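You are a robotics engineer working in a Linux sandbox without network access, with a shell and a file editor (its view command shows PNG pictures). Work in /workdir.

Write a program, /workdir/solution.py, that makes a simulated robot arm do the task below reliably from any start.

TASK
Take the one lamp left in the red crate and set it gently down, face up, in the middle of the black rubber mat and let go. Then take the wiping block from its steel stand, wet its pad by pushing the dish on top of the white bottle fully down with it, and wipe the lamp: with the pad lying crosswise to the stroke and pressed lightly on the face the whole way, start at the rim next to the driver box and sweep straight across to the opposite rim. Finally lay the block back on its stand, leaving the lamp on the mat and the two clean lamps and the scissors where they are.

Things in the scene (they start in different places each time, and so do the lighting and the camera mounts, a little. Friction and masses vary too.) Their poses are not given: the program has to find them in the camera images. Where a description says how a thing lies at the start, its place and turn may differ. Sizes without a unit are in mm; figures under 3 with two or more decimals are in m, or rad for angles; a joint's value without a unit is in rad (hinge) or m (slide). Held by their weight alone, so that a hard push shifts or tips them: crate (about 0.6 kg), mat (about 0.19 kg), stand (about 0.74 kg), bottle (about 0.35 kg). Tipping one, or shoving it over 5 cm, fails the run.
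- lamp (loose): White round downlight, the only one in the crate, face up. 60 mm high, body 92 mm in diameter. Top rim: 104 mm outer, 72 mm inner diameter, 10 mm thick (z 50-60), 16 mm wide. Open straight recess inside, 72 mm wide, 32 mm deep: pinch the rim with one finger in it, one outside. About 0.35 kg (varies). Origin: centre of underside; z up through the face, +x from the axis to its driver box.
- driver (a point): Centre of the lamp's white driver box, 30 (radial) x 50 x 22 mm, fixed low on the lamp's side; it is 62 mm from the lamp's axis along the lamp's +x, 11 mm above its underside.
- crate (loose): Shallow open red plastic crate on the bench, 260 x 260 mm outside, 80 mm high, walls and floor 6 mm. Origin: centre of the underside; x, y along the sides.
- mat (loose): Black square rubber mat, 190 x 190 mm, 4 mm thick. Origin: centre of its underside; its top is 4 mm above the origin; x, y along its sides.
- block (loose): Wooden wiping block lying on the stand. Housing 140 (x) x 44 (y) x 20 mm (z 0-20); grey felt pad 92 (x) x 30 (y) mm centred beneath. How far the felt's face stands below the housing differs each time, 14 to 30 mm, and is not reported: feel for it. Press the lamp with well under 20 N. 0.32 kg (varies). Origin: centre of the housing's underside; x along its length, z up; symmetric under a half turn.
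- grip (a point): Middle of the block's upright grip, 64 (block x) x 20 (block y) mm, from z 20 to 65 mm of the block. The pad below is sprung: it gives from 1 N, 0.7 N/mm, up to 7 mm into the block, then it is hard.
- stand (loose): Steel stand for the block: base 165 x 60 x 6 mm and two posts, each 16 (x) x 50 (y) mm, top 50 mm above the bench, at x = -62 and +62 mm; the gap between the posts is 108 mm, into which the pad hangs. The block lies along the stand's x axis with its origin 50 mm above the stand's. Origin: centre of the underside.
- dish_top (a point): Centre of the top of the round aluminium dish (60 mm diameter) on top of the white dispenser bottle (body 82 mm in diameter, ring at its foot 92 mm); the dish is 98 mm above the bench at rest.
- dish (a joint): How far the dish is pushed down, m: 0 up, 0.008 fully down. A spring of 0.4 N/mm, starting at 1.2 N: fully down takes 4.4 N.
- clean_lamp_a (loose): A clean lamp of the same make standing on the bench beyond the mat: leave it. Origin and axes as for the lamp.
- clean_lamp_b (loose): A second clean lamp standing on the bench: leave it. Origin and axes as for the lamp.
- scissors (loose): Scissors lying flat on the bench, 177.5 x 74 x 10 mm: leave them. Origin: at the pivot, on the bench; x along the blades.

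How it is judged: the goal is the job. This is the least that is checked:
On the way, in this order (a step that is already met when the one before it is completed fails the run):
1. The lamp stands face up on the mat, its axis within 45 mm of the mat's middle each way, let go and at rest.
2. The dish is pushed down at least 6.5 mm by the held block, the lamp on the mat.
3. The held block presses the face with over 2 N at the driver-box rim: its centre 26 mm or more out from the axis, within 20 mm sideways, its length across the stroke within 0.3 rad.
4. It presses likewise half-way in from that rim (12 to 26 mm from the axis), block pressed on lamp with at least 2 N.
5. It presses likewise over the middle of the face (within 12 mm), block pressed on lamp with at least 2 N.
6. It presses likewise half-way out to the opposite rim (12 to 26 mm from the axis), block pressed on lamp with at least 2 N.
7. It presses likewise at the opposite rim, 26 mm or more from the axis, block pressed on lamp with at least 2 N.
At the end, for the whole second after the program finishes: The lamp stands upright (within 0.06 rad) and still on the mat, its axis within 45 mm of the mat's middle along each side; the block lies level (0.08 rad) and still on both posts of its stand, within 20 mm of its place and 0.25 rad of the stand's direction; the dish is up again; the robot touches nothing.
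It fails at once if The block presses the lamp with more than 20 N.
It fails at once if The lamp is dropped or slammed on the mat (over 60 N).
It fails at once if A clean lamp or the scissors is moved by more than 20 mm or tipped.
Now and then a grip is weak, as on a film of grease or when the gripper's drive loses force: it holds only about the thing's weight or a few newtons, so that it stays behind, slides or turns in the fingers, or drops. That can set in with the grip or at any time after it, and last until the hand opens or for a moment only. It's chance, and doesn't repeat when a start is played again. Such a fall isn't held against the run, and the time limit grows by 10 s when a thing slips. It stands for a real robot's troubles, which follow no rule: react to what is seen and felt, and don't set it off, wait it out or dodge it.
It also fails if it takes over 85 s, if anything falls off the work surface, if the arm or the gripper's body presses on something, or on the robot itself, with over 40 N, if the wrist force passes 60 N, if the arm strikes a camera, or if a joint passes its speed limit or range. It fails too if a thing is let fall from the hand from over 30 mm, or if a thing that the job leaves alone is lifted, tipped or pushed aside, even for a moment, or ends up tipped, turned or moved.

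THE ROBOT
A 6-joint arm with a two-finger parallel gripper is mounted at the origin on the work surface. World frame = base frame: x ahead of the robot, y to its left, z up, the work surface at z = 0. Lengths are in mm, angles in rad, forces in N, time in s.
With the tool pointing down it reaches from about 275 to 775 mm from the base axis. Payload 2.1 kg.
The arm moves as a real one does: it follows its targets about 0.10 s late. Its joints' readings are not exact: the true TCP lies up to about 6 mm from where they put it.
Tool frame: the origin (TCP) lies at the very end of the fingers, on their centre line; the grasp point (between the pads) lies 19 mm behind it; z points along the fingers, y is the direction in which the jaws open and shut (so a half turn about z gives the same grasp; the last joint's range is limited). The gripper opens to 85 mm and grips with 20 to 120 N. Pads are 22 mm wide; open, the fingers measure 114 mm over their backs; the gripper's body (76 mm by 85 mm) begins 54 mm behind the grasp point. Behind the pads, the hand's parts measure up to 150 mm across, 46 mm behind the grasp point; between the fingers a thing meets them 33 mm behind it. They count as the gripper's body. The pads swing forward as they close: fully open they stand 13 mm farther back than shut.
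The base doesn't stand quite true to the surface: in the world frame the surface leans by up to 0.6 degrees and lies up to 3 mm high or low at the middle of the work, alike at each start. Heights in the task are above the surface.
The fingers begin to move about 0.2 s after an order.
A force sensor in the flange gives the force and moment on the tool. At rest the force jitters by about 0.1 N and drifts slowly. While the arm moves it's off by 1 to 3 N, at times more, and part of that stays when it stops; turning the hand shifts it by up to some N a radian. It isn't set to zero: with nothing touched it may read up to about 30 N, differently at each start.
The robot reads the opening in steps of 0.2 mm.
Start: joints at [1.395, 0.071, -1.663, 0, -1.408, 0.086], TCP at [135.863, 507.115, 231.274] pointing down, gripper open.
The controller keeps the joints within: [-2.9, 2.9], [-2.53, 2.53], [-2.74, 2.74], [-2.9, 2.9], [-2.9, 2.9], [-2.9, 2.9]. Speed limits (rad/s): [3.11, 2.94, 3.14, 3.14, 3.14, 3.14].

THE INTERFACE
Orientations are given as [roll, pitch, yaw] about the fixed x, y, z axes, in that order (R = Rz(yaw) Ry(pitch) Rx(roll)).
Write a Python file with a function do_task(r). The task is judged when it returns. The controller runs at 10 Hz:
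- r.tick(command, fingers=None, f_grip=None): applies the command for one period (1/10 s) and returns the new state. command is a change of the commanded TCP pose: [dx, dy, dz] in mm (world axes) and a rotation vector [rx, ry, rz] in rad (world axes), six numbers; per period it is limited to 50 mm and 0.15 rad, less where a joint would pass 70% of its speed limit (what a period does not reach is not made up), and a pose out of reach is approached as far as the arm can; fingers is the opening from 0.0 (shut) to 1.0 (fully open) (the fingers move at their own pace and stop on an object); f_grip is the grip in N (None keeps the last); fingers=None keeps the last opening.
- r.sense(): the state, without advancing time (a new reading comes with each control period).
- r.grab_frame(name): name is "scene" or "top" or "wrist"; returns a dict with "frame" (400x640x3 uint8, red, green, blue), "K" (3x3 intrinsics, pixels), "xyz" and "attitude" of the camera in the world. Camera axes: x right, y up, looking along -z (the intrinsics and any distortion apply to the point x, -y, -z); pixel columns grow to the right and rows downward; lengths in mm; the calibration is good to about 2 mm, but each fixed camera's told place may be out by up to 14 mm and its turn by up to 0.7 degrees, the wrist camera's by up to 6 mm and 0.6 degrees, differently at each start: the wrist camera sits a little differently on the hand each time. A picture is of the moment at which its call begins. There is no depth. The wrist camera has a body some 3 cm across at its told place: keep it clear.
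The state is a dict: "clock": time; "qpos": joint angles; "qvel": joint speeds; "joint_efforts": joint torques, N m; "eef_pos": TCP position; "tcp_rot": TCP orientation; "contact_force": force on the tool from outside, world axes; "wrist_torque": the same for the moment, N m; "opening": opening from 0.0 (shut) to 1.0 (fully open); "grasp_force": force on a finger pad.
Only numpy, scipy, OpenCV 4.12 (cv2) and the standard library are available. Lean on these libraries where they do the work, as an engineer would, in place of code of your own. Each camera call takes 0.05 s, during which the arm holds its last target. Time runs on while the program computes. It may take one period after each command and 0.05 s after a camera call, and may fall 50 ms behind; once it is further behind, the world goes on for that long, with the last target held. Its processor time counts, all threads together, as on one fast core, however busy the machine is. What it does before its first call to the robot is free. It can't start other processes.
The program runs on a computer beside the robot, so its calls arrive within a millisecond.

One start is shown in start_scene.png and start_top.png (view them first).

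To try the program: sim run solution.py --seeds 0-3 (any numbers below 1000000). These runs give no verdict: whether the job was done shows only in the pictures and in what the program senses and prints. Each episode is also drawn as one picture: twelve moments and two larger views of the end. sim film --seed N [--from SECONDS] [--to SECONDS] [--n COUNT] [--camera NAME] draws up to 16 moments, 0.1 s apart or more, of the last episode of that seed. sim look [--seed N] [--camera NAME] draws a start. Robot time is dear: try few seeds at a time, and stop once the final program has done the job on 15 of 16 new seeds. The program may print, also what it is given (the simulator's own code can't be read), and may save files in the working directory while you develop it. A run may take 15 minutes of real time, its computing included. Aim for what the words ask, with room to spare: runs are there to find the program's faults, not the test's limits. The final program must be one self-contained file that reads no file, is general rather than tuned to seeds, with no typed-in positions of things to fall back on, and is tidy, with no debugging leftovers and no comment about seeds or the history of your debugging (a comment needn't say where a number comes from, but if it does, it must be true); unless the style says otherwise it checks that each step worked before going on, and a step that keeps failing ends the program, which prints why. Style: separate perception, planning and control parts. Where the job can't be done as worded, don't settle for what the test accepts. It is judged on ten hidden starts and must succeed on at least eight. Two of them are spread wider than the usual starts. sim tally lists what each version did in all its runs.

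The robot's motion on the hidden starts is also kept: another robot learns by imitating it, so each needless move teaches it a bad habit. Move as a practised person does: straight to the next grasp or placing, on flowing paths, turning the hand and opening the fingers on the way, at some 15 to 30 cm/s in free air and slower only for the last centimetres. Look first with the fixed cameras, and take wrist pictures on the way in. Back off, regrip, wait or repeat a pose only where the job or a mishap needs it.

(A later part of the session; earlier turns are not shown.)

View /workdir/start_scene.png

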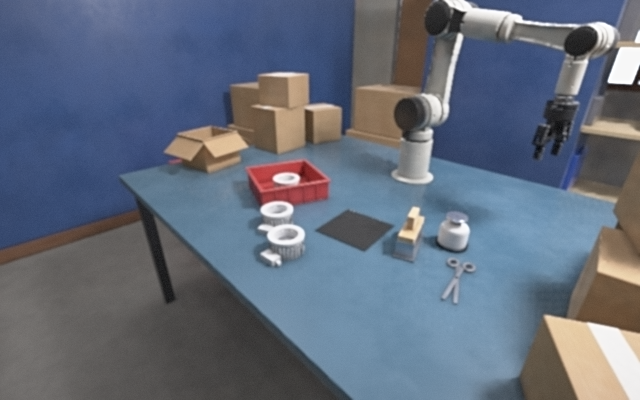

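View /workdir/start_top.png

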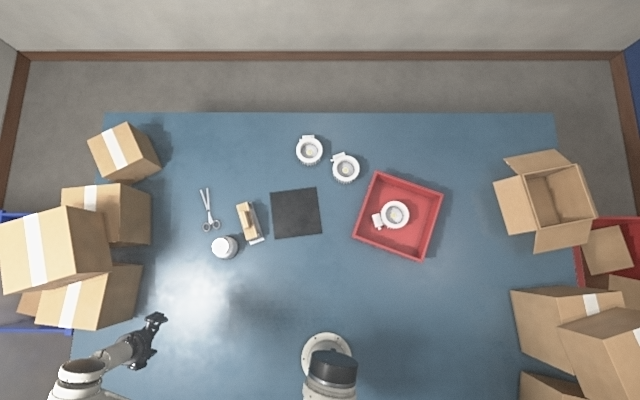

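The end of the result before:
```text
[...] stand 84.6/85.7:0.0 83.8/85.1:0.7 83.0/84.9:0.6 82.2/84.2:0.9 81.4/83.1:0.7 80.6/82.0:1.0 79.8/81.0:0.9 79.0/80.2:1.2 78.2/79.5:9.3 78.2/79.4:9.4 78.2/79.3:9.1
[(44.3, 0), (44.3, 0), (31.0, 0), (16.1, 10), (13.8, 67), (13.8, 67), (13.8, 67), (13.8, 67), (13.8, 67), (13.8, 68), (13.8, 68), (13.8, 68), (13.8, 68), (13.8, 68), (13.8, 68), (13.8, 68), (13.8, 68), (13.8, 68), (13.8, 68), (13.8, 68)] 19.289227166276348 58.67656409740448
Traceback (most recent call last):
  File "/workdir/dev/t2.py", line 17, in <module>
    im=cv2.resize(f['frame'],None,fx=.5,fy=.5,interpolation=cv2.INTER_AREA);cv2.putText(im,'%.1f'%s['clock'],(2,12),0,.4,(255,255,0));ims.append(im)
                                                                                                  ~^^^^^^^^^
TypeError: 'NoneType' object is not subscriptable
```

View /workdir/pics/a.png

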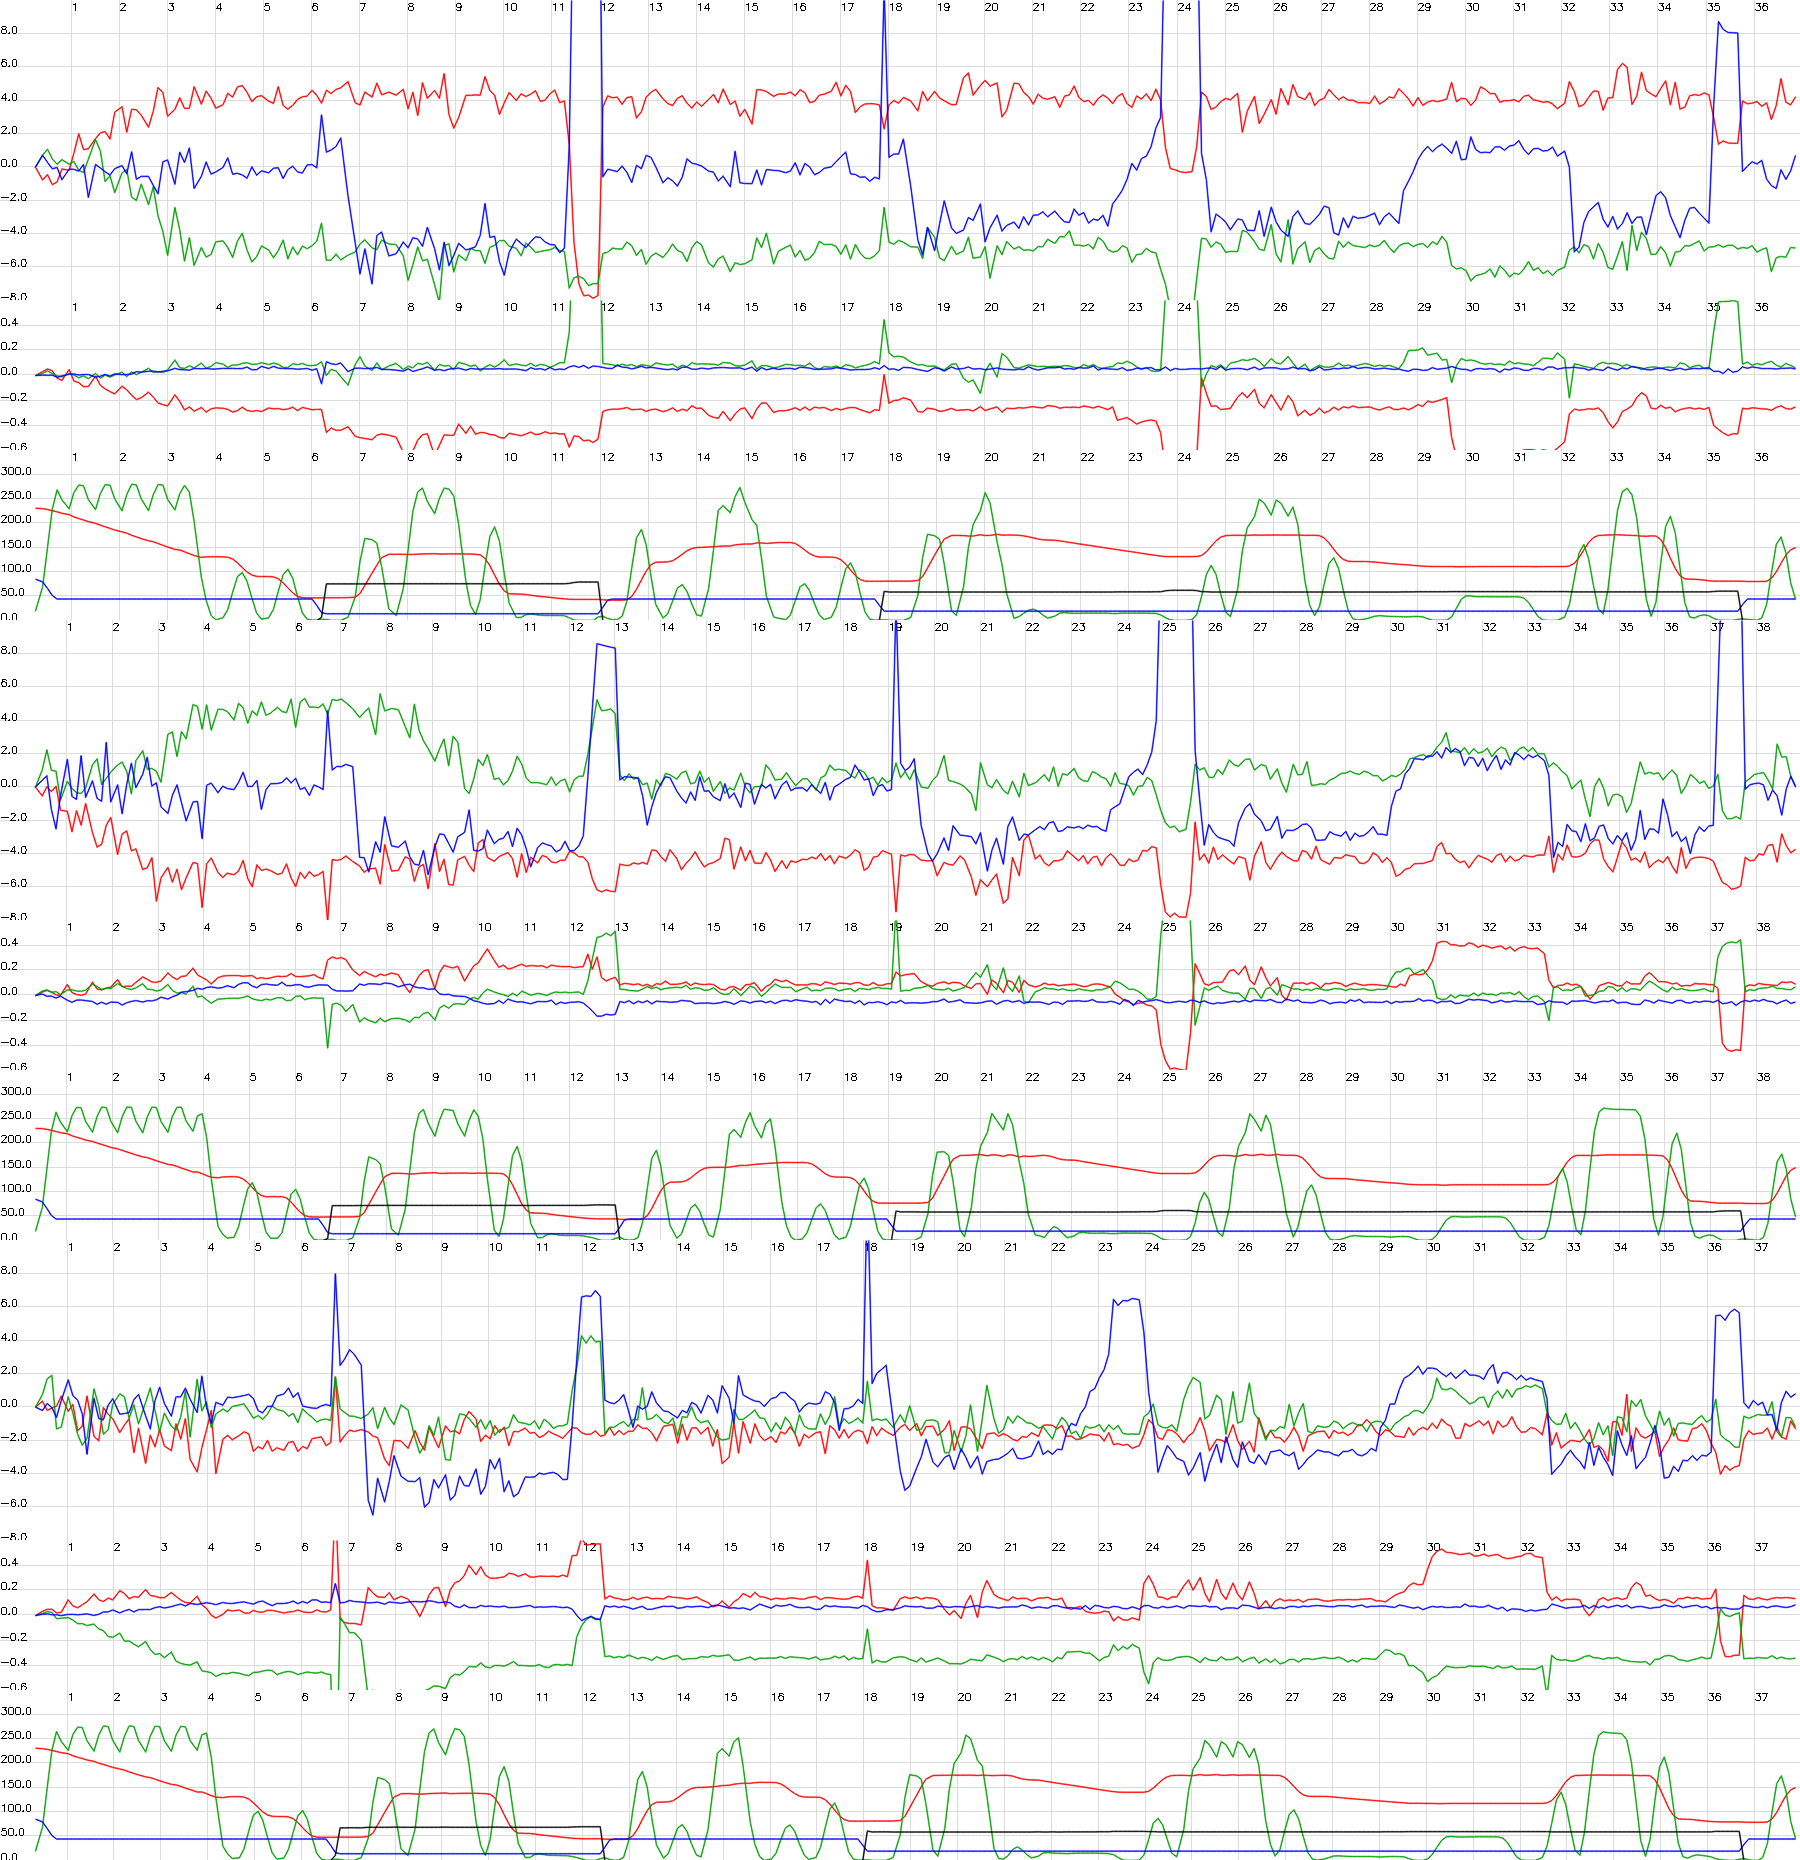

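```bash
cd /workdir; sed -i "s/\['shots'\]\[2:\]/['shots'][3:]/" dev/t2.py; python3 dev/t2.py >/dev/null
```

View /workdir/pics/a.png

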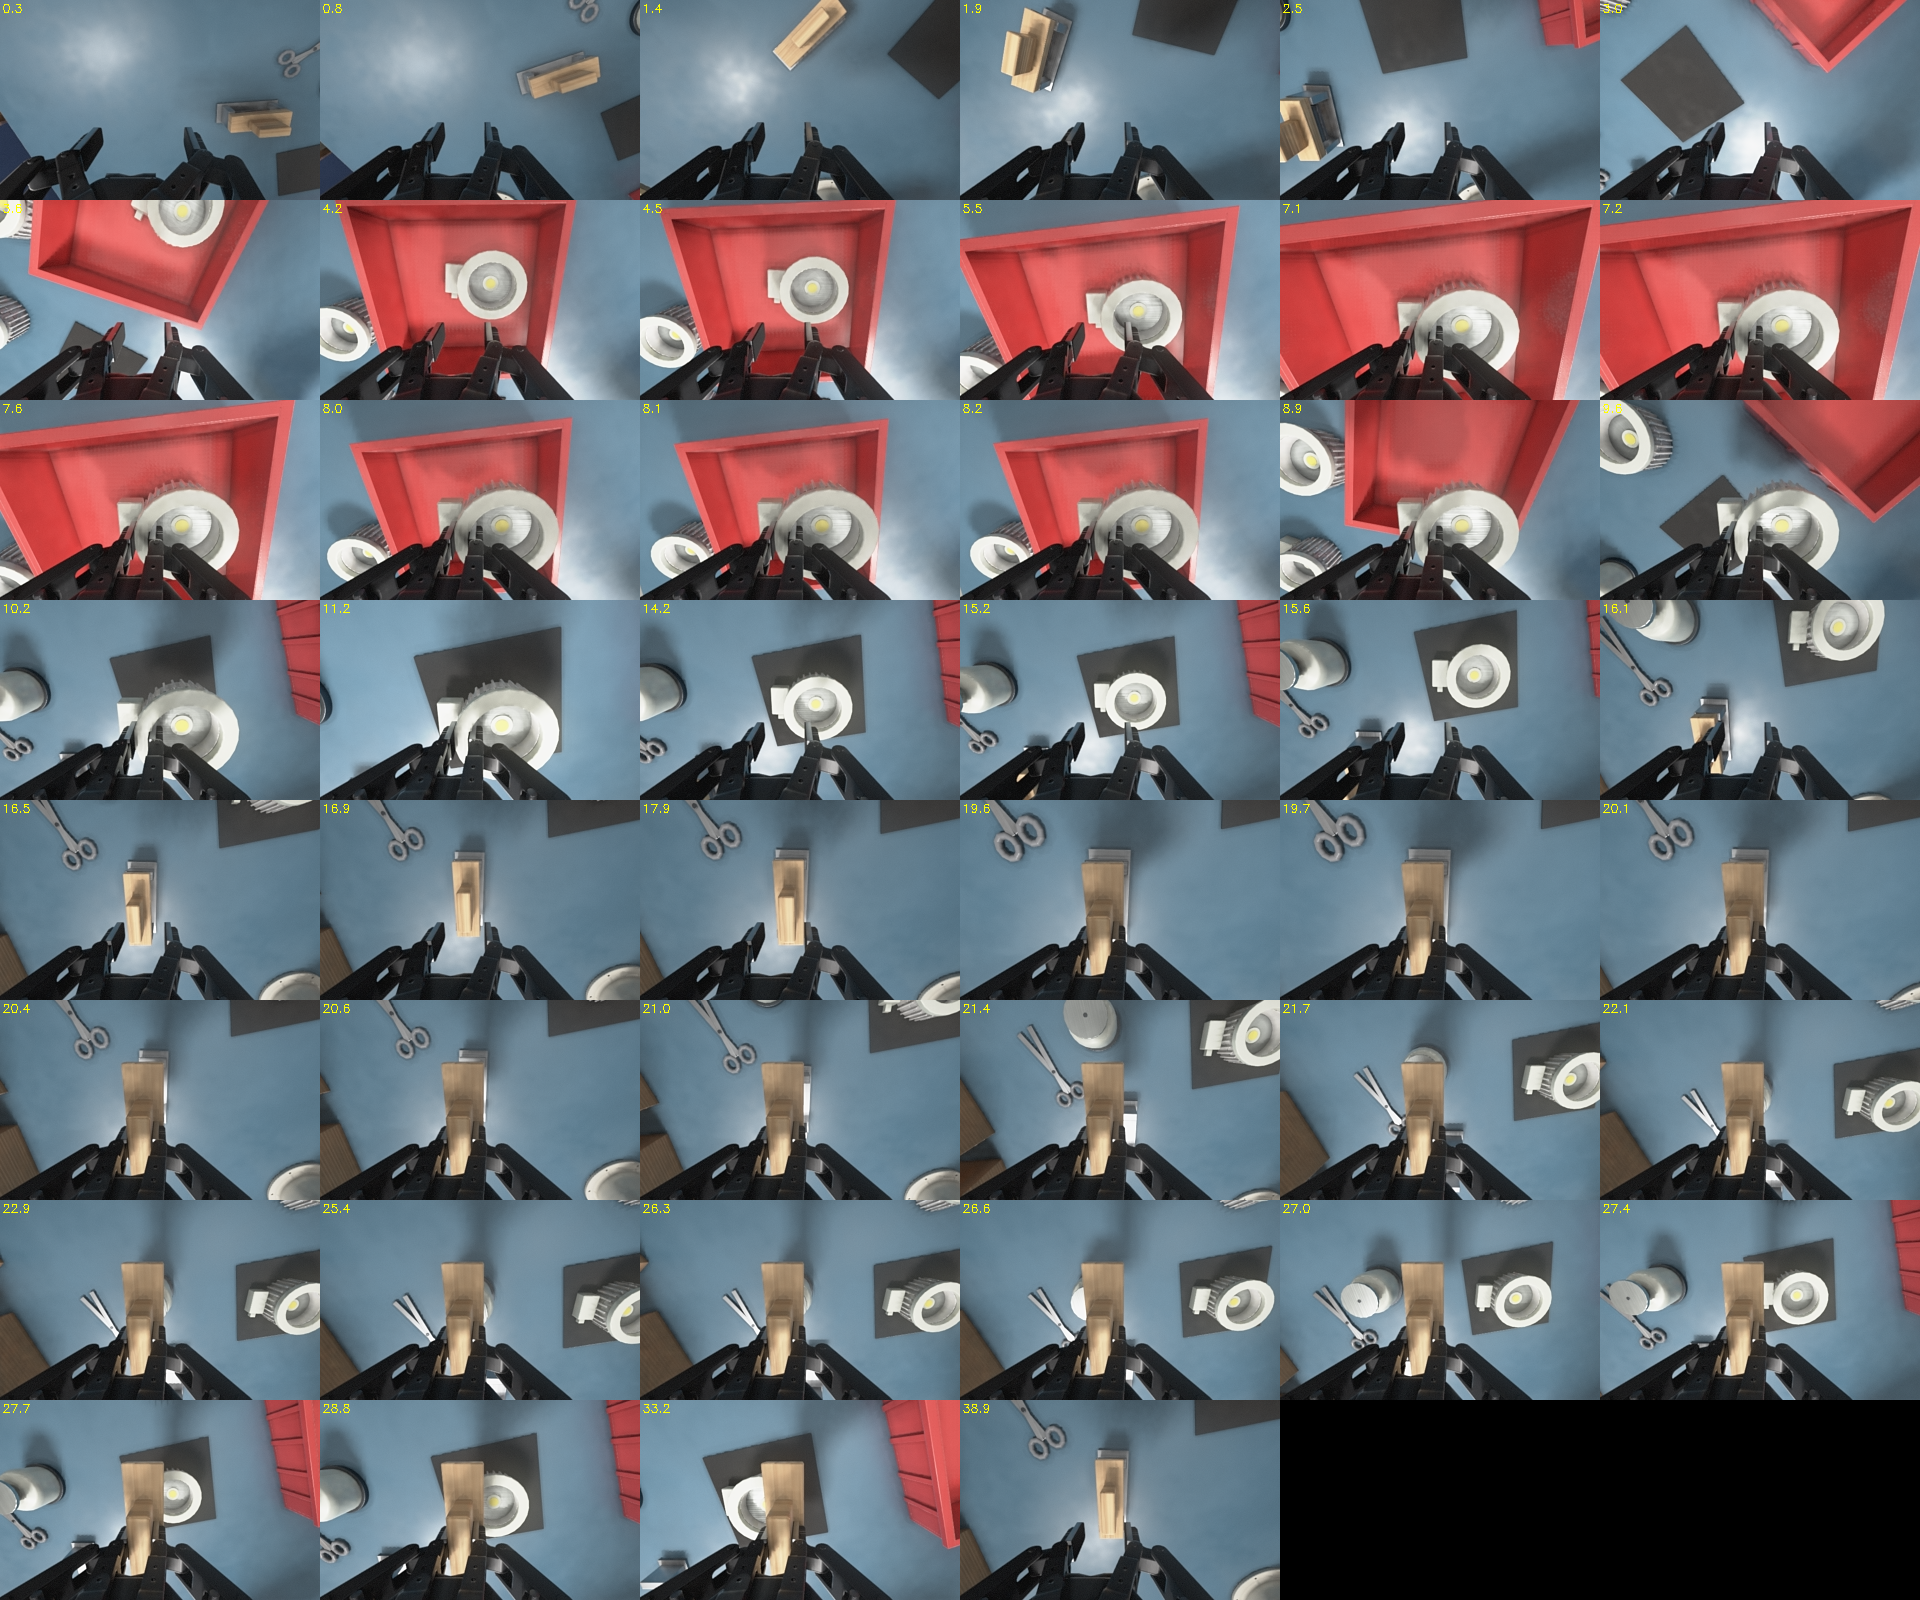

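```bash
cd /workdir; cat > dev/t3.py <<'E'
exec(open('dev/a_head.py').read()+open('dev/b_perc.py').read()+open('dev/viz.py').read())
import glob,pickle,time
np.set_printoptions(precision=1,suppress=True,linewidth=250)
V=lambda s:View(s['frame'],s['K'],pose_from_angles(s['xyz'],s['attitude']))
ims=[]
for f in sorted(glob.glob('data/r_*.pkl'))[:3]:
    d=pickle.load(open(f,'rb'));sh=d['shots'];top,side=V(sh[0][1]),V(sh[1][1]);w=sh[2][1];s0=d['ticks'][0][2]
    c=find_crate(top);m=find_mat(top);b=find_block(top);l,bo,cl=find_round_things(top,side,c)
    told=pose_from_angles((80.19,15.91,-141.93),(2.8268,-.0002,1.5716));mount=calibrate_mount(w['frame'],w['K'],told)
    print(f);gl=gb=None
    for n,w,s in sh[3:]:
        if n!='wrist':continue
        tool=pose_from_angles(w['xyz'],w['attitude'])@np.linalg.inv(told);op=s['opening']*85
        occ=[(tool,hand_solids(op))];v=View(w['frame'],w['K'],tool@mount,occ);out='%.1f'%s['clock']
        if op<25:
            shape=LAMP if op<16 else BLOCK
            if op<16:
                if gl is None: gl=np.linalg.inv(tool)@l2
                g=gl
            else:
                if gb is None: gb=np.linalg.inv(tool)@b2
                g=gb
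            t=time.process_time();q,su=fit_pose(v,shape,tool@g,(5,5,8,.1,.1,.1),(8,5,3,2));e=np.linalg.inv(tool@g)@q
            out+=' HELD %s %s %.2f %.0fms'%(e[:3,3],np.degrees(Rotation.from_matrix(e[:3,:3]).as_rotvec()),su,(time.process_time()-t)*1e3)
            occ.append((tool@g,shape.solids))
        for nm,shape,p in (('mat',MAT,m),('bot',BOTTLE,bo),('blk',BLOCK,b),('lamp',LAMP,l)):
            if nm=='lamp' and gl is not None or nm=='blk' and gb is not None: continue
            fr=v.sees(shape,p).sum()/max(1,(~shape.hides(shape.points,transform(np.linalg.inv(p),v.eye))).sum())
            if fr>.5:
                q,su=fit_pose(v,shape,search_shift(v,shape,p,30),(15,15,5,.005,.005,.1));out+=' | %s %.1f %s %.2f'%(nm,fr,(q-p)[:3,3],su)
                if nm=='lamp':l2=q
                if nm=='blk':b2=q
                if nm=='bot' and len(ims)<16:
                    im=big(v,2);draw(im,v,shape,q,2);u=np.int32(v.project(q[None,:3,3]+[0,0,60])[0]*2);im=cv2.copyMakeBorder(im,200,200,200,200,0);ims.append(im[u[1]:u[1]+400,u[0]:u[0]+400])
        print(out)
sheet(ims,4,'pics/a.png')
E
python3 dev/t3.py
```

View /workdir/pics/a.png

```text
data/r_1799216546280.pkl
0.2 | bot 1.0 [-8.8 -3.8  0.7] 0.85
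0.8 | mat 0.6 [-7.7  1.  -0.6] 1.00 | bot 1.0 [-8.5 -5.1 -0.5] 0.81
1.4 | mat 0.7 [-7.5 -0.2  0.3] 1.00 | bot 1.0 [-8.7 -6.4 -3.4] 0.89
1.9 | mat 0.7 [-7.7 -2.   0.3] 1.00 | bot 0.6 [-9.4 -8.6  3.1] 0.70
2.5 | mat 0.6 [-8.7 -3.2  0.1] 1.00 | lamp 0.7 [-4.4 -3.9  0.8] 1.00
3.0 | mat 0.7 [-9.9 -4.   0.6] 0.99 | lamp 1.0 [-5.9 -3.5  1.8] 0.97
3.5 | lamp 1.0 [-7.5 -3.2  1.6] 0.97
4.0 | lamp 0.9 [-7.8 -3.   1.8] 0.91
5.0 | lamp 0.8 [-7.7 -2.9  2. ] 0.84
6.6 HELD [ 0.7 -0.7  0.5] [-0.  -1.3  1.9] 0.81 7ms
6.8 HELD [ 0.9 -0.9  0.7] [-0.3 -1.4  2.1] 0.78 7ms
7.1 HELD [0.7 0.9 0.2] [ 1.3 -0.5  0.7] 0.66 7ms
7.5 HELD [ 0.9 -0.2 -0.1] [ 0.4 -1.4  1.5] 0.71 6ms
7.6 HELD [-0.3  0.5 -1.3] [ 1.3 -0.6  0.6] 0.64 7ms
7.8 HELD [ 0.   0.4 -1. ] [ 1.2 -0.9  0.8] 0.65 7ms
8.4 HELD [ 0.7 -1.5  0.4] [-0.7 -1.5  2.3] 0.78 7ms
9.1 HELD [-0.6  0.1 -1. ] [1.  0.4 0.5] 0.66 6ms | mat 0.5 [-8.3 -3.   1.5] 0.98
10.1 HELD [ 0.8  1.9 -0.7] [ 2.3 -0.4 -0.1] 0.69 7ms | mat 0.6 [-7.9 -2.6  1.3] 0.98
13.2 | mat 0.7 [-7.8 -3.   0.9] 1.00
14.1 | mat 0.8 [-7.8 -3.   0.6] 1.00
14.6 | mat 0.9 [-7.3 -2.6  0.1] 1.00 | blk 0.9 [-12.    0.1  -0.8] 0.76
15.0 | mat 0.8 [-6.6 -2.3  0.1] 0.93 | blk 0.9 [-11.7  -1.7   0.1] 0.61
15.4 | mat 0.9 [-6.  -2.2 -0.3] 0.83 | blk 0.9 [-12.1  -2.7   0.8] 0.66
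15.7 | mat 0.9 [-5.9 -2.2 -0.2] 0.82 | blk 0.9 [-11.9  -2.6   0.3] 0.71
16.6 | mat 0.8 [-6.  -2.9 -1.8] 0.81 | blk 0.8 [-11.7  -2.5  -0. ] 0.71
18.3 HELD [ 0.6 -0.8  3.1] [-1.6 -1.4  0.1] 0.71 6ms | mat 0.5 [-6.2 -1.6  0.8] 0.80
18.4 HELD [ 0.6 -0.9  2.5] [-1.7 -1.2  0.1] 0.69 5ms | mat 0.5 [-6.2 -1.6  0.7] 0.82
18.8 HELD [ 0.6 -0.9  2.7] [-1.7 -1.3  0.1] 0.71 5ms | mat 0.7 [-6.1 -1.2  1.7] 0.71
19.1 HELD [0.1 0.5 7.3] [-0.5 -2.5  0.3] 0.74 6ms | mat 0.9 [-6.  -2.3 -0.7] 0.88
19.4 HELD [ 0.3 -0.1  4.8] [-1.2 -1.9  0.4] 0.71 6ms | mat 1.0 [-6.  -2.3 -1.1] 0.87
19.8 HELD [ 0.3 -0.3  4.9] [-1.2 -1.8  0.1] 0.71 6ms | mat 1.0 [-5.8 -2.  -1.1] 0.89
20.1 HELD [ 0.4 -0.6  4.4] [-1.3 -1.7 -0.1] 0.69 6ms | mat 0.7 [-5.5 -1.2 -1.5] 0.81
20.4 HELD [ 0.5 -0.8  3.3] [-1.5 -1.4  0.1] 0.67 6ms | mat 0.6 [-5.7 -0.7 -2.2] 0.85
21.3 HELD [ 0.5 -0.6  3.6] [-1.5 -1.5  0.2] 0.74 6ms | mat 0.5 [-5.7 -0.7 -2.1] 0.90
24.1 HELD [ 1.2 -0.8  2.9] [-1.8 -1.7  0.2] 0.65 6ms
25.1 HELD [ 0.5 -0.8  3.1] [-1.6 -1.4  0.1] 0.72 6ms | mat 0.6 [-5.6 -0.7 -1.9] 0.93
25.4 HELD [ 1.3 -0.2 -0. ] [-1.4 -0.7  0.8] 0.72 6ms | mat 0.6 [-5.8 -0.9 -1.8] 0.86
25.8 HELD [ 0.  -0.6  3.5] [-1.4 -1.2  0.2] 0.83 6ms | mat 0.7 [-5.9 -1.3 -0.1] 1.00 | bot 0.6 [-11.   -4.6  -2.6] 0.71
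26.1 HELD [ 0.  -0.1  4.5] [-1.1 -1.5  0.4] 0.72 6ms | mat 0.8 [-6.6 -1.9  0.1] 0.97
26.5 HELD [-0.2 -0.8  3.7] [-1.5 -1.1 -0.1] 0.72 6ms | mat 0.9 [-7.5 -2.7  0.4] 1.00
27.8 HELD [-0.1 -0.7  3. ] [-1.4 -0.9 -0.1] 0.69 6ms | mat 0.8 [-7.9 -2.8  0.7] 1.00
31.9 HELD [-0.2 -0.5  4.3] [-1.3 -1.3  0.1] 0.82 6ms | mat 0.7 [-7.3 -2.5  0. ] 0.96
36.9 | mat 0.9 [-6.  -2.5 -1.1] 0.81
data/r_1799216551761.pkl
0.3 | blk 1.0 [ 15.1 -16.9  -1.9] 0.93
0.8 | mat 0.5 [ 13.6 -13.3   3.7] 1.00 | blk 1.0 [ 13.5 -15.9  -1.3] 0.83
1.4 | mat 0.5 [ 14.5 -17.1   1.7] 1.00 | blk 0.9 [ 12.2 -16.   -2.4] 0.88
1.9 | blk 1.0 [ 10.1 -16.1  -2.2] 0.73
2.5 | mat 0.6 [ 12.8 -19.5   0.7] 1.00
3.0 | mat 0.7 [ 11.7 -20.7   1.1] 1.00
3.6 | lamp 0.7 [  1.1 -11.    0.5] 0.36
4.2 | lamp 0.9 [ 11.6 -22.6   2.9] 0.84
4.5 | lamp 0.9 [ 11.5 -22.6   3. ] 0.92
5.5 | lamp 0.5 [ 11.9 -20.6  -0.5] 0.47
7.1 HELD [ 0.5 -2.2  3.2] [-1.4 -1.  -2.5] 0.69 6ms
7.2 HELD [ 0.6 -2.1  3.3] [-1.3 -1.  -2.5] 0.69 6ms
7.6 HELD [ 0.9 -0.4  3.2] [ 0.2 -1.8 -3.5] 0.76 6ms
8.0 HELD [ 0.9 -1.5  2.1] [-0.9 -1.9 -2.7] 0.78 6ms
8.1 HELD [ 0.8 -1.4  1.9] [-0.8 -1.9 -2.7] 0.81 6ms
8.2 HELD [ 0.9 -1.5  1.9] [-0.9 -1.9 -2.7] 0.78 6ms
8.9 HELD [ 1.2 -1.8  3. ] [-1.2 -2.  -3.1] 0.90 6ms
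9.6 HELD [ 1.  -1.8  3.6] [-1.  -1.2 -3. ] 0.80 6ms
10.2 HELD [ 0.9 -1.6  3.8] [-0.7 -0.7 -3. ] 0.72 6ms | mat 0.5 [ 12.8 -22.7   7.3] 0.88
11.2 HELD [ 1.1 -1.   4.1] [ 0.1 -1.2 -3.6] 0.80 7ms
14.2 | mat 0.6 [ 13.3 -20.6   1.3] 0.99
15.2 | mat 0.7 [ 13.3 -20.8   1. ] 0.98
15.6 | mat 0.9 [ 13.9 -20.2   1.2] 0.99 | bot 0.6 [  9.8 -17.6  -4. ] 0.74
16.1 | mat 0.7 [ 14.9 -19.    1.2] 0.90 | bot 0.7 [ 10.3 -20.3   4.3] 0.72
16.5 | blk 0.6 [ 10.4 -15.8  -2.5] 0.63
16.9 | blk 0.8 [  9.5 -15.1  -4.1] 0.82
17.9 | blk 0.7 [  9.8 -15.7  -3.4] 0.88
19.6 HELD [-0.2 -1.4  1.4] [-2.2 -0.1 -0. ] 0.82 8ms
19.7 HELD [-0.2 -1.5  1.5] [-2.3 -0.1 -0.1] 0.79 6ms
20.1 HELD [-0.1 -1.2  1.7] [-2.4 -0.2  0.2] 0.79 6ms
20.4 HELD [-0.  -1.2  1.5] [-2.3 -0.2  0.3] 0.81 6ms
20.6 HELD [ 0.  -1.3  1.9] [-2.3 -0.4  0.1] 0.74 6ms
21.0 HELD [-0.3 -1.5  1. ] [-2.3  0.2 -0.1] 0.81 6ms
21.4 HELD [-0.8 -1.   0.8] [-1.9  0.6  0.2] 0.81 6ms | mat 0.7 [ 15.6 -19.4   0. ] 1.00 | bot 1.0 [ 11.4 -19.6   1. ] 0.71
21.7 HELD [ 0.1 -1.6  2.4] [-2.6 -0.8 -0.1] 0.78 6ms | mat 1.0 [ 15.7 -20.1   0.6] 0.95
22.1 HELD [-0.1 -0.5  2.4] [-0.  -0.6  0.1] 0.74 6ms | mat 0.9 [ 15.1 -20.9  -0.1] 0.84
22.9 HELD [-0.1 -0.5  2.4] [-0.  -0.6 -0. ] 0.77 6ms | mat 0.9 [ 15.  -21.1  -0.4] 0.84
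25.4 HELD [-0.  -1.2  1.7] [-2.  -0.4  0. ] 0.82 6ms | mat 0.6 [ 15.2 -20.4   0.1] 0.93
26.3 HELD [-0.1 -0.7  2.4] [-0.7 -0.5  0. ] 0.73 6ms | mat 0.9 [ 15.2 -20.9  -0.3] 0.83
26.6 HELD [-0.4 -1.1  0.7] [-1.8  0.2  0.2] 0.74 7ms | mat 0.9 [ 15.  -21.   -0.2] 0.69
27.0 HELD [-0.2 -1.4  2.9] [-2.4 -0.6 -0.1] 0.76 6ms | mat 0.8 [ 14.8 -20.7   1.6] 0.93 | bot 1.0 [  8.8 -18.2  -0.5] 0.78
27.4 HELD [-0.1 -1.3  2.7] [-2.4 -0.6 -0. ] 0.76 6ms | mat 0.6 [ 13.5 -21.4   0. ] 0.97 | bot 1.0 [ 10.4 -23.3   4.7] 0.62
27.7 HELD [-0.3 -1.6  2.2] [-2.5 -0.3 -0.4] 0.76 6ms | mat 0.8 [ 13.2 -21.    0.6] 0.94 | bot 0.7 [  9.9 -24.5   5.3] 0.60
28.8 HELD [-0.5 -2.   1.5] [-2.8  0.1 -0.5] 0.77 6ms | mat 0.6 [ 13.2 -20.5   1.4] 0.92
33.2 HELD [-0.1 -1.   2.3] [-2.  -0.5  0.1] 0.81 5ms | mat 0.7 [ 12.4 -20.6   1. ] 0.96
38.9
data/r_1799216561668.pkl
0.3
0.9 | bot 0.5 [-10.2  -9.2   3.5] 0.69
1.4
2.0 | mat 0.6 [-10.2  -5.    4. ] 1.00
2.5 | mat 0.6 [-10.5  -6.7   3.3] 1.00
3.1 | mat 0.8 [-11.3  -7.1   0.6] 0.97
3.6 | mat 0.6 [-12.7  -7.2  -0.4] 0.97 | lamp 0.9 [-11.7  -3.3   4.8] 0.84
4.2 | lamp 0.9 [-13.1  -2.4   3. ] 0.95
4.5 | lamp 0.9 [-13.4  -1.9   2.9] 0.96
5.5 | lamp 0.8 [-13.   -1.6   3.3] 0.84
7.1 HELD [1.  0.4 0.1] [-0.6 -0.1 -1.9] 0.81 6ms
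7.3 HELD [1.  0.7 0.2] [-0.3 -0.1 -2.1] 0.86 6ms
7.6 HELD [ 1.5  0.7 -0.2] [-0.1 -0.8 -2.1] 0.81 6ms
8.0 HELD [ 1.4  0.2 -0.2] [-0.7 -0.4 -1.7] 0.81 6ms
8.1 HELD [ 1.6  0.3 -0.2] [-0.4 -0.6 -1.8] 0.84 7ms
8.3 HELD [1.5 0.6 0. ] [-0.3 -0.5 -1.9] 0.80 6ms
8.9 HELD [ 1.8  1.1 -1. ] [ 0.2 -1.5 -2.3] 0.79 6ms
9.6 HELD [ 1.6  0.3 -0.8] [-0.6 -0.7 -1.9] 0.89 6ms | mat 0.6 [-12.   -4.9   1.5] 0.98 | blk 0.6 [-14.8  -5.    1.6] 0.61
10.6 HELD [ 1.4  0.2 -0.3] [-0.4 -0.6 -2. ] 0.91 6ms | mat 0.6 [-11.5  -4.7   2. ] 0.95
13.6 | mat 0.7 [-11.7  -5.5   1.6] 0.96 | blk 0.6 [-14.   -5.5   2. ] 0.62
14.5 | mat 0.9 [-11.7  -5.9   0.8] 0.96 | blk 0.9 [-13.9  -3.   -2.2] 0.64
15.0 | mat 0.9 [-11.1  -4.9   1.6] 0.98 | blk 0.9 [-13.2  -3.5  -0.4] 0.68
15.4 | mat 1.0 [-10.4  -4.6   1.9] 0.80 | blk 0.9 [-14.2  -4.2  -0.3] 0.57
15.9 | mat 1.0 [-10.6  -5.4   1.4] 0.86 | blk 1.0 [-14.4  -5.4  -0.2] 0.72
16.8 | mat 0.8 [-10.6  -4.9   1.1] 0.91 | blk 0.9 [-14.5  -5.2   0.6] 0.68
18.5 HELD [ 0.7 -0.9  0.3] [-1.3 -0.3  0.1] 0.68 5ms | mat 0.6 [-10.7  -4.3   1.1] 0.92
18.6 HELD [ 0.5 -1.1 -0.2] [-1.4 -0.1 -0.1] 0.68 6ms | mat 0.6 [-10.6  -4.3   1.2] 0.92
19.0 HELD [ 0.7 -0.9 -0.2] [-1.3 -0.2  0.2] 0.72 6ms | mat 0.6 [-10.5  -4.5   2. ] 0.90
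19.3 HELD [ 0.4 -0.3  3.5] [-0.4 -1.2 -0.2] 0.74 6ms | mat 1.0 [-10.4  -5.5   2.2] 0.81
19.6 HELD [ 0.8 -0.8 -0.1] [-1.6 -0.3  0.7] 0.67 5ms | mat 1.0 [-10.5  -5.6   1.8] 0.82
19.9 HELD [ 0.8 -0.6  1.2] [-1.1 -0.7  0.3] 0.63 6ms | mat 0.9 [-10.5  -4.1   1.5] 0.84 | bot 0.6 [-13.8 -10.8   1. ] 0.50
20.3 HELD [ 0.8 -1.3 -1.5] [-2.1  0.2  0.2] 0.73 5ms | bot 0.5 [-14.4  -7.1  -1. ] 0.76
20.6 HELD [ 0.7 -1.  -0.6] [-1.6 -0.1  0.4] 0.69 6ms
21.6 HELD [ 0.6 -1.4 -0.6] [-2.3 -0.   0.2] 0.74 5ms
23.7 HELD [ 0.8 -0.7  2.7] [-1.5 -1.7  0.5] 0.74 6ms
24.7 HELD [ 0.7 -0.9  2.2] [-1.7 -1.5  0.5] 0.69 6ms
25.0 HELD [ 0.8 -0.8  2.7] [-1.4 -1.7  0.4] 0.72 6ms
25.4 HELD [ 0.8 -0.7  2.9] [-1.3 -1.7  0.5] 0.74 6ms | bot 1.0 [-13.8  -8.2  -2.6] 0.74
25.7 HELD [ 0.8 -0.8  2.6] [-1.4 -1.7  0.5] 0.74 6ms | mat 1.0 [-10.1  -6.3   2.3] 0.79 | bot 0.8 [-12.7 -12.9   2.4] 0.66
26.1 HELD [ 1.  -1.2  0.8] [-1.5 -1.2  0. ] 0.79 6ms | mat 1.0 [-10.7  -6.8   1.6] 0.94 | bot 0.6 [-13.2 -14.2   1.3] 0.62
26.4 HELD [ 0.7 -0.6  4.4] [-1.2 -2.2  0.2] 0.78 6ms | mat 0.7 [-11.5  -7.1   0.7] 0.99
27.7 HELD [ 0.3 -0.5  3.8] [-1.1 -1.8  0.5] 0.71 6ms | mat 0.8 [-11.7  -5.4   1.4] 0.97
32.3 HELD [ 0.5 -0.6  4.7] [-1.2 -2.2  0.2] 0.72 6ms | mat 0.8 [-12.2  -5.3   0.3] 0.94
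37.9 | mat 1.0 [-10.5  -5.2   1.6] 0.81
```

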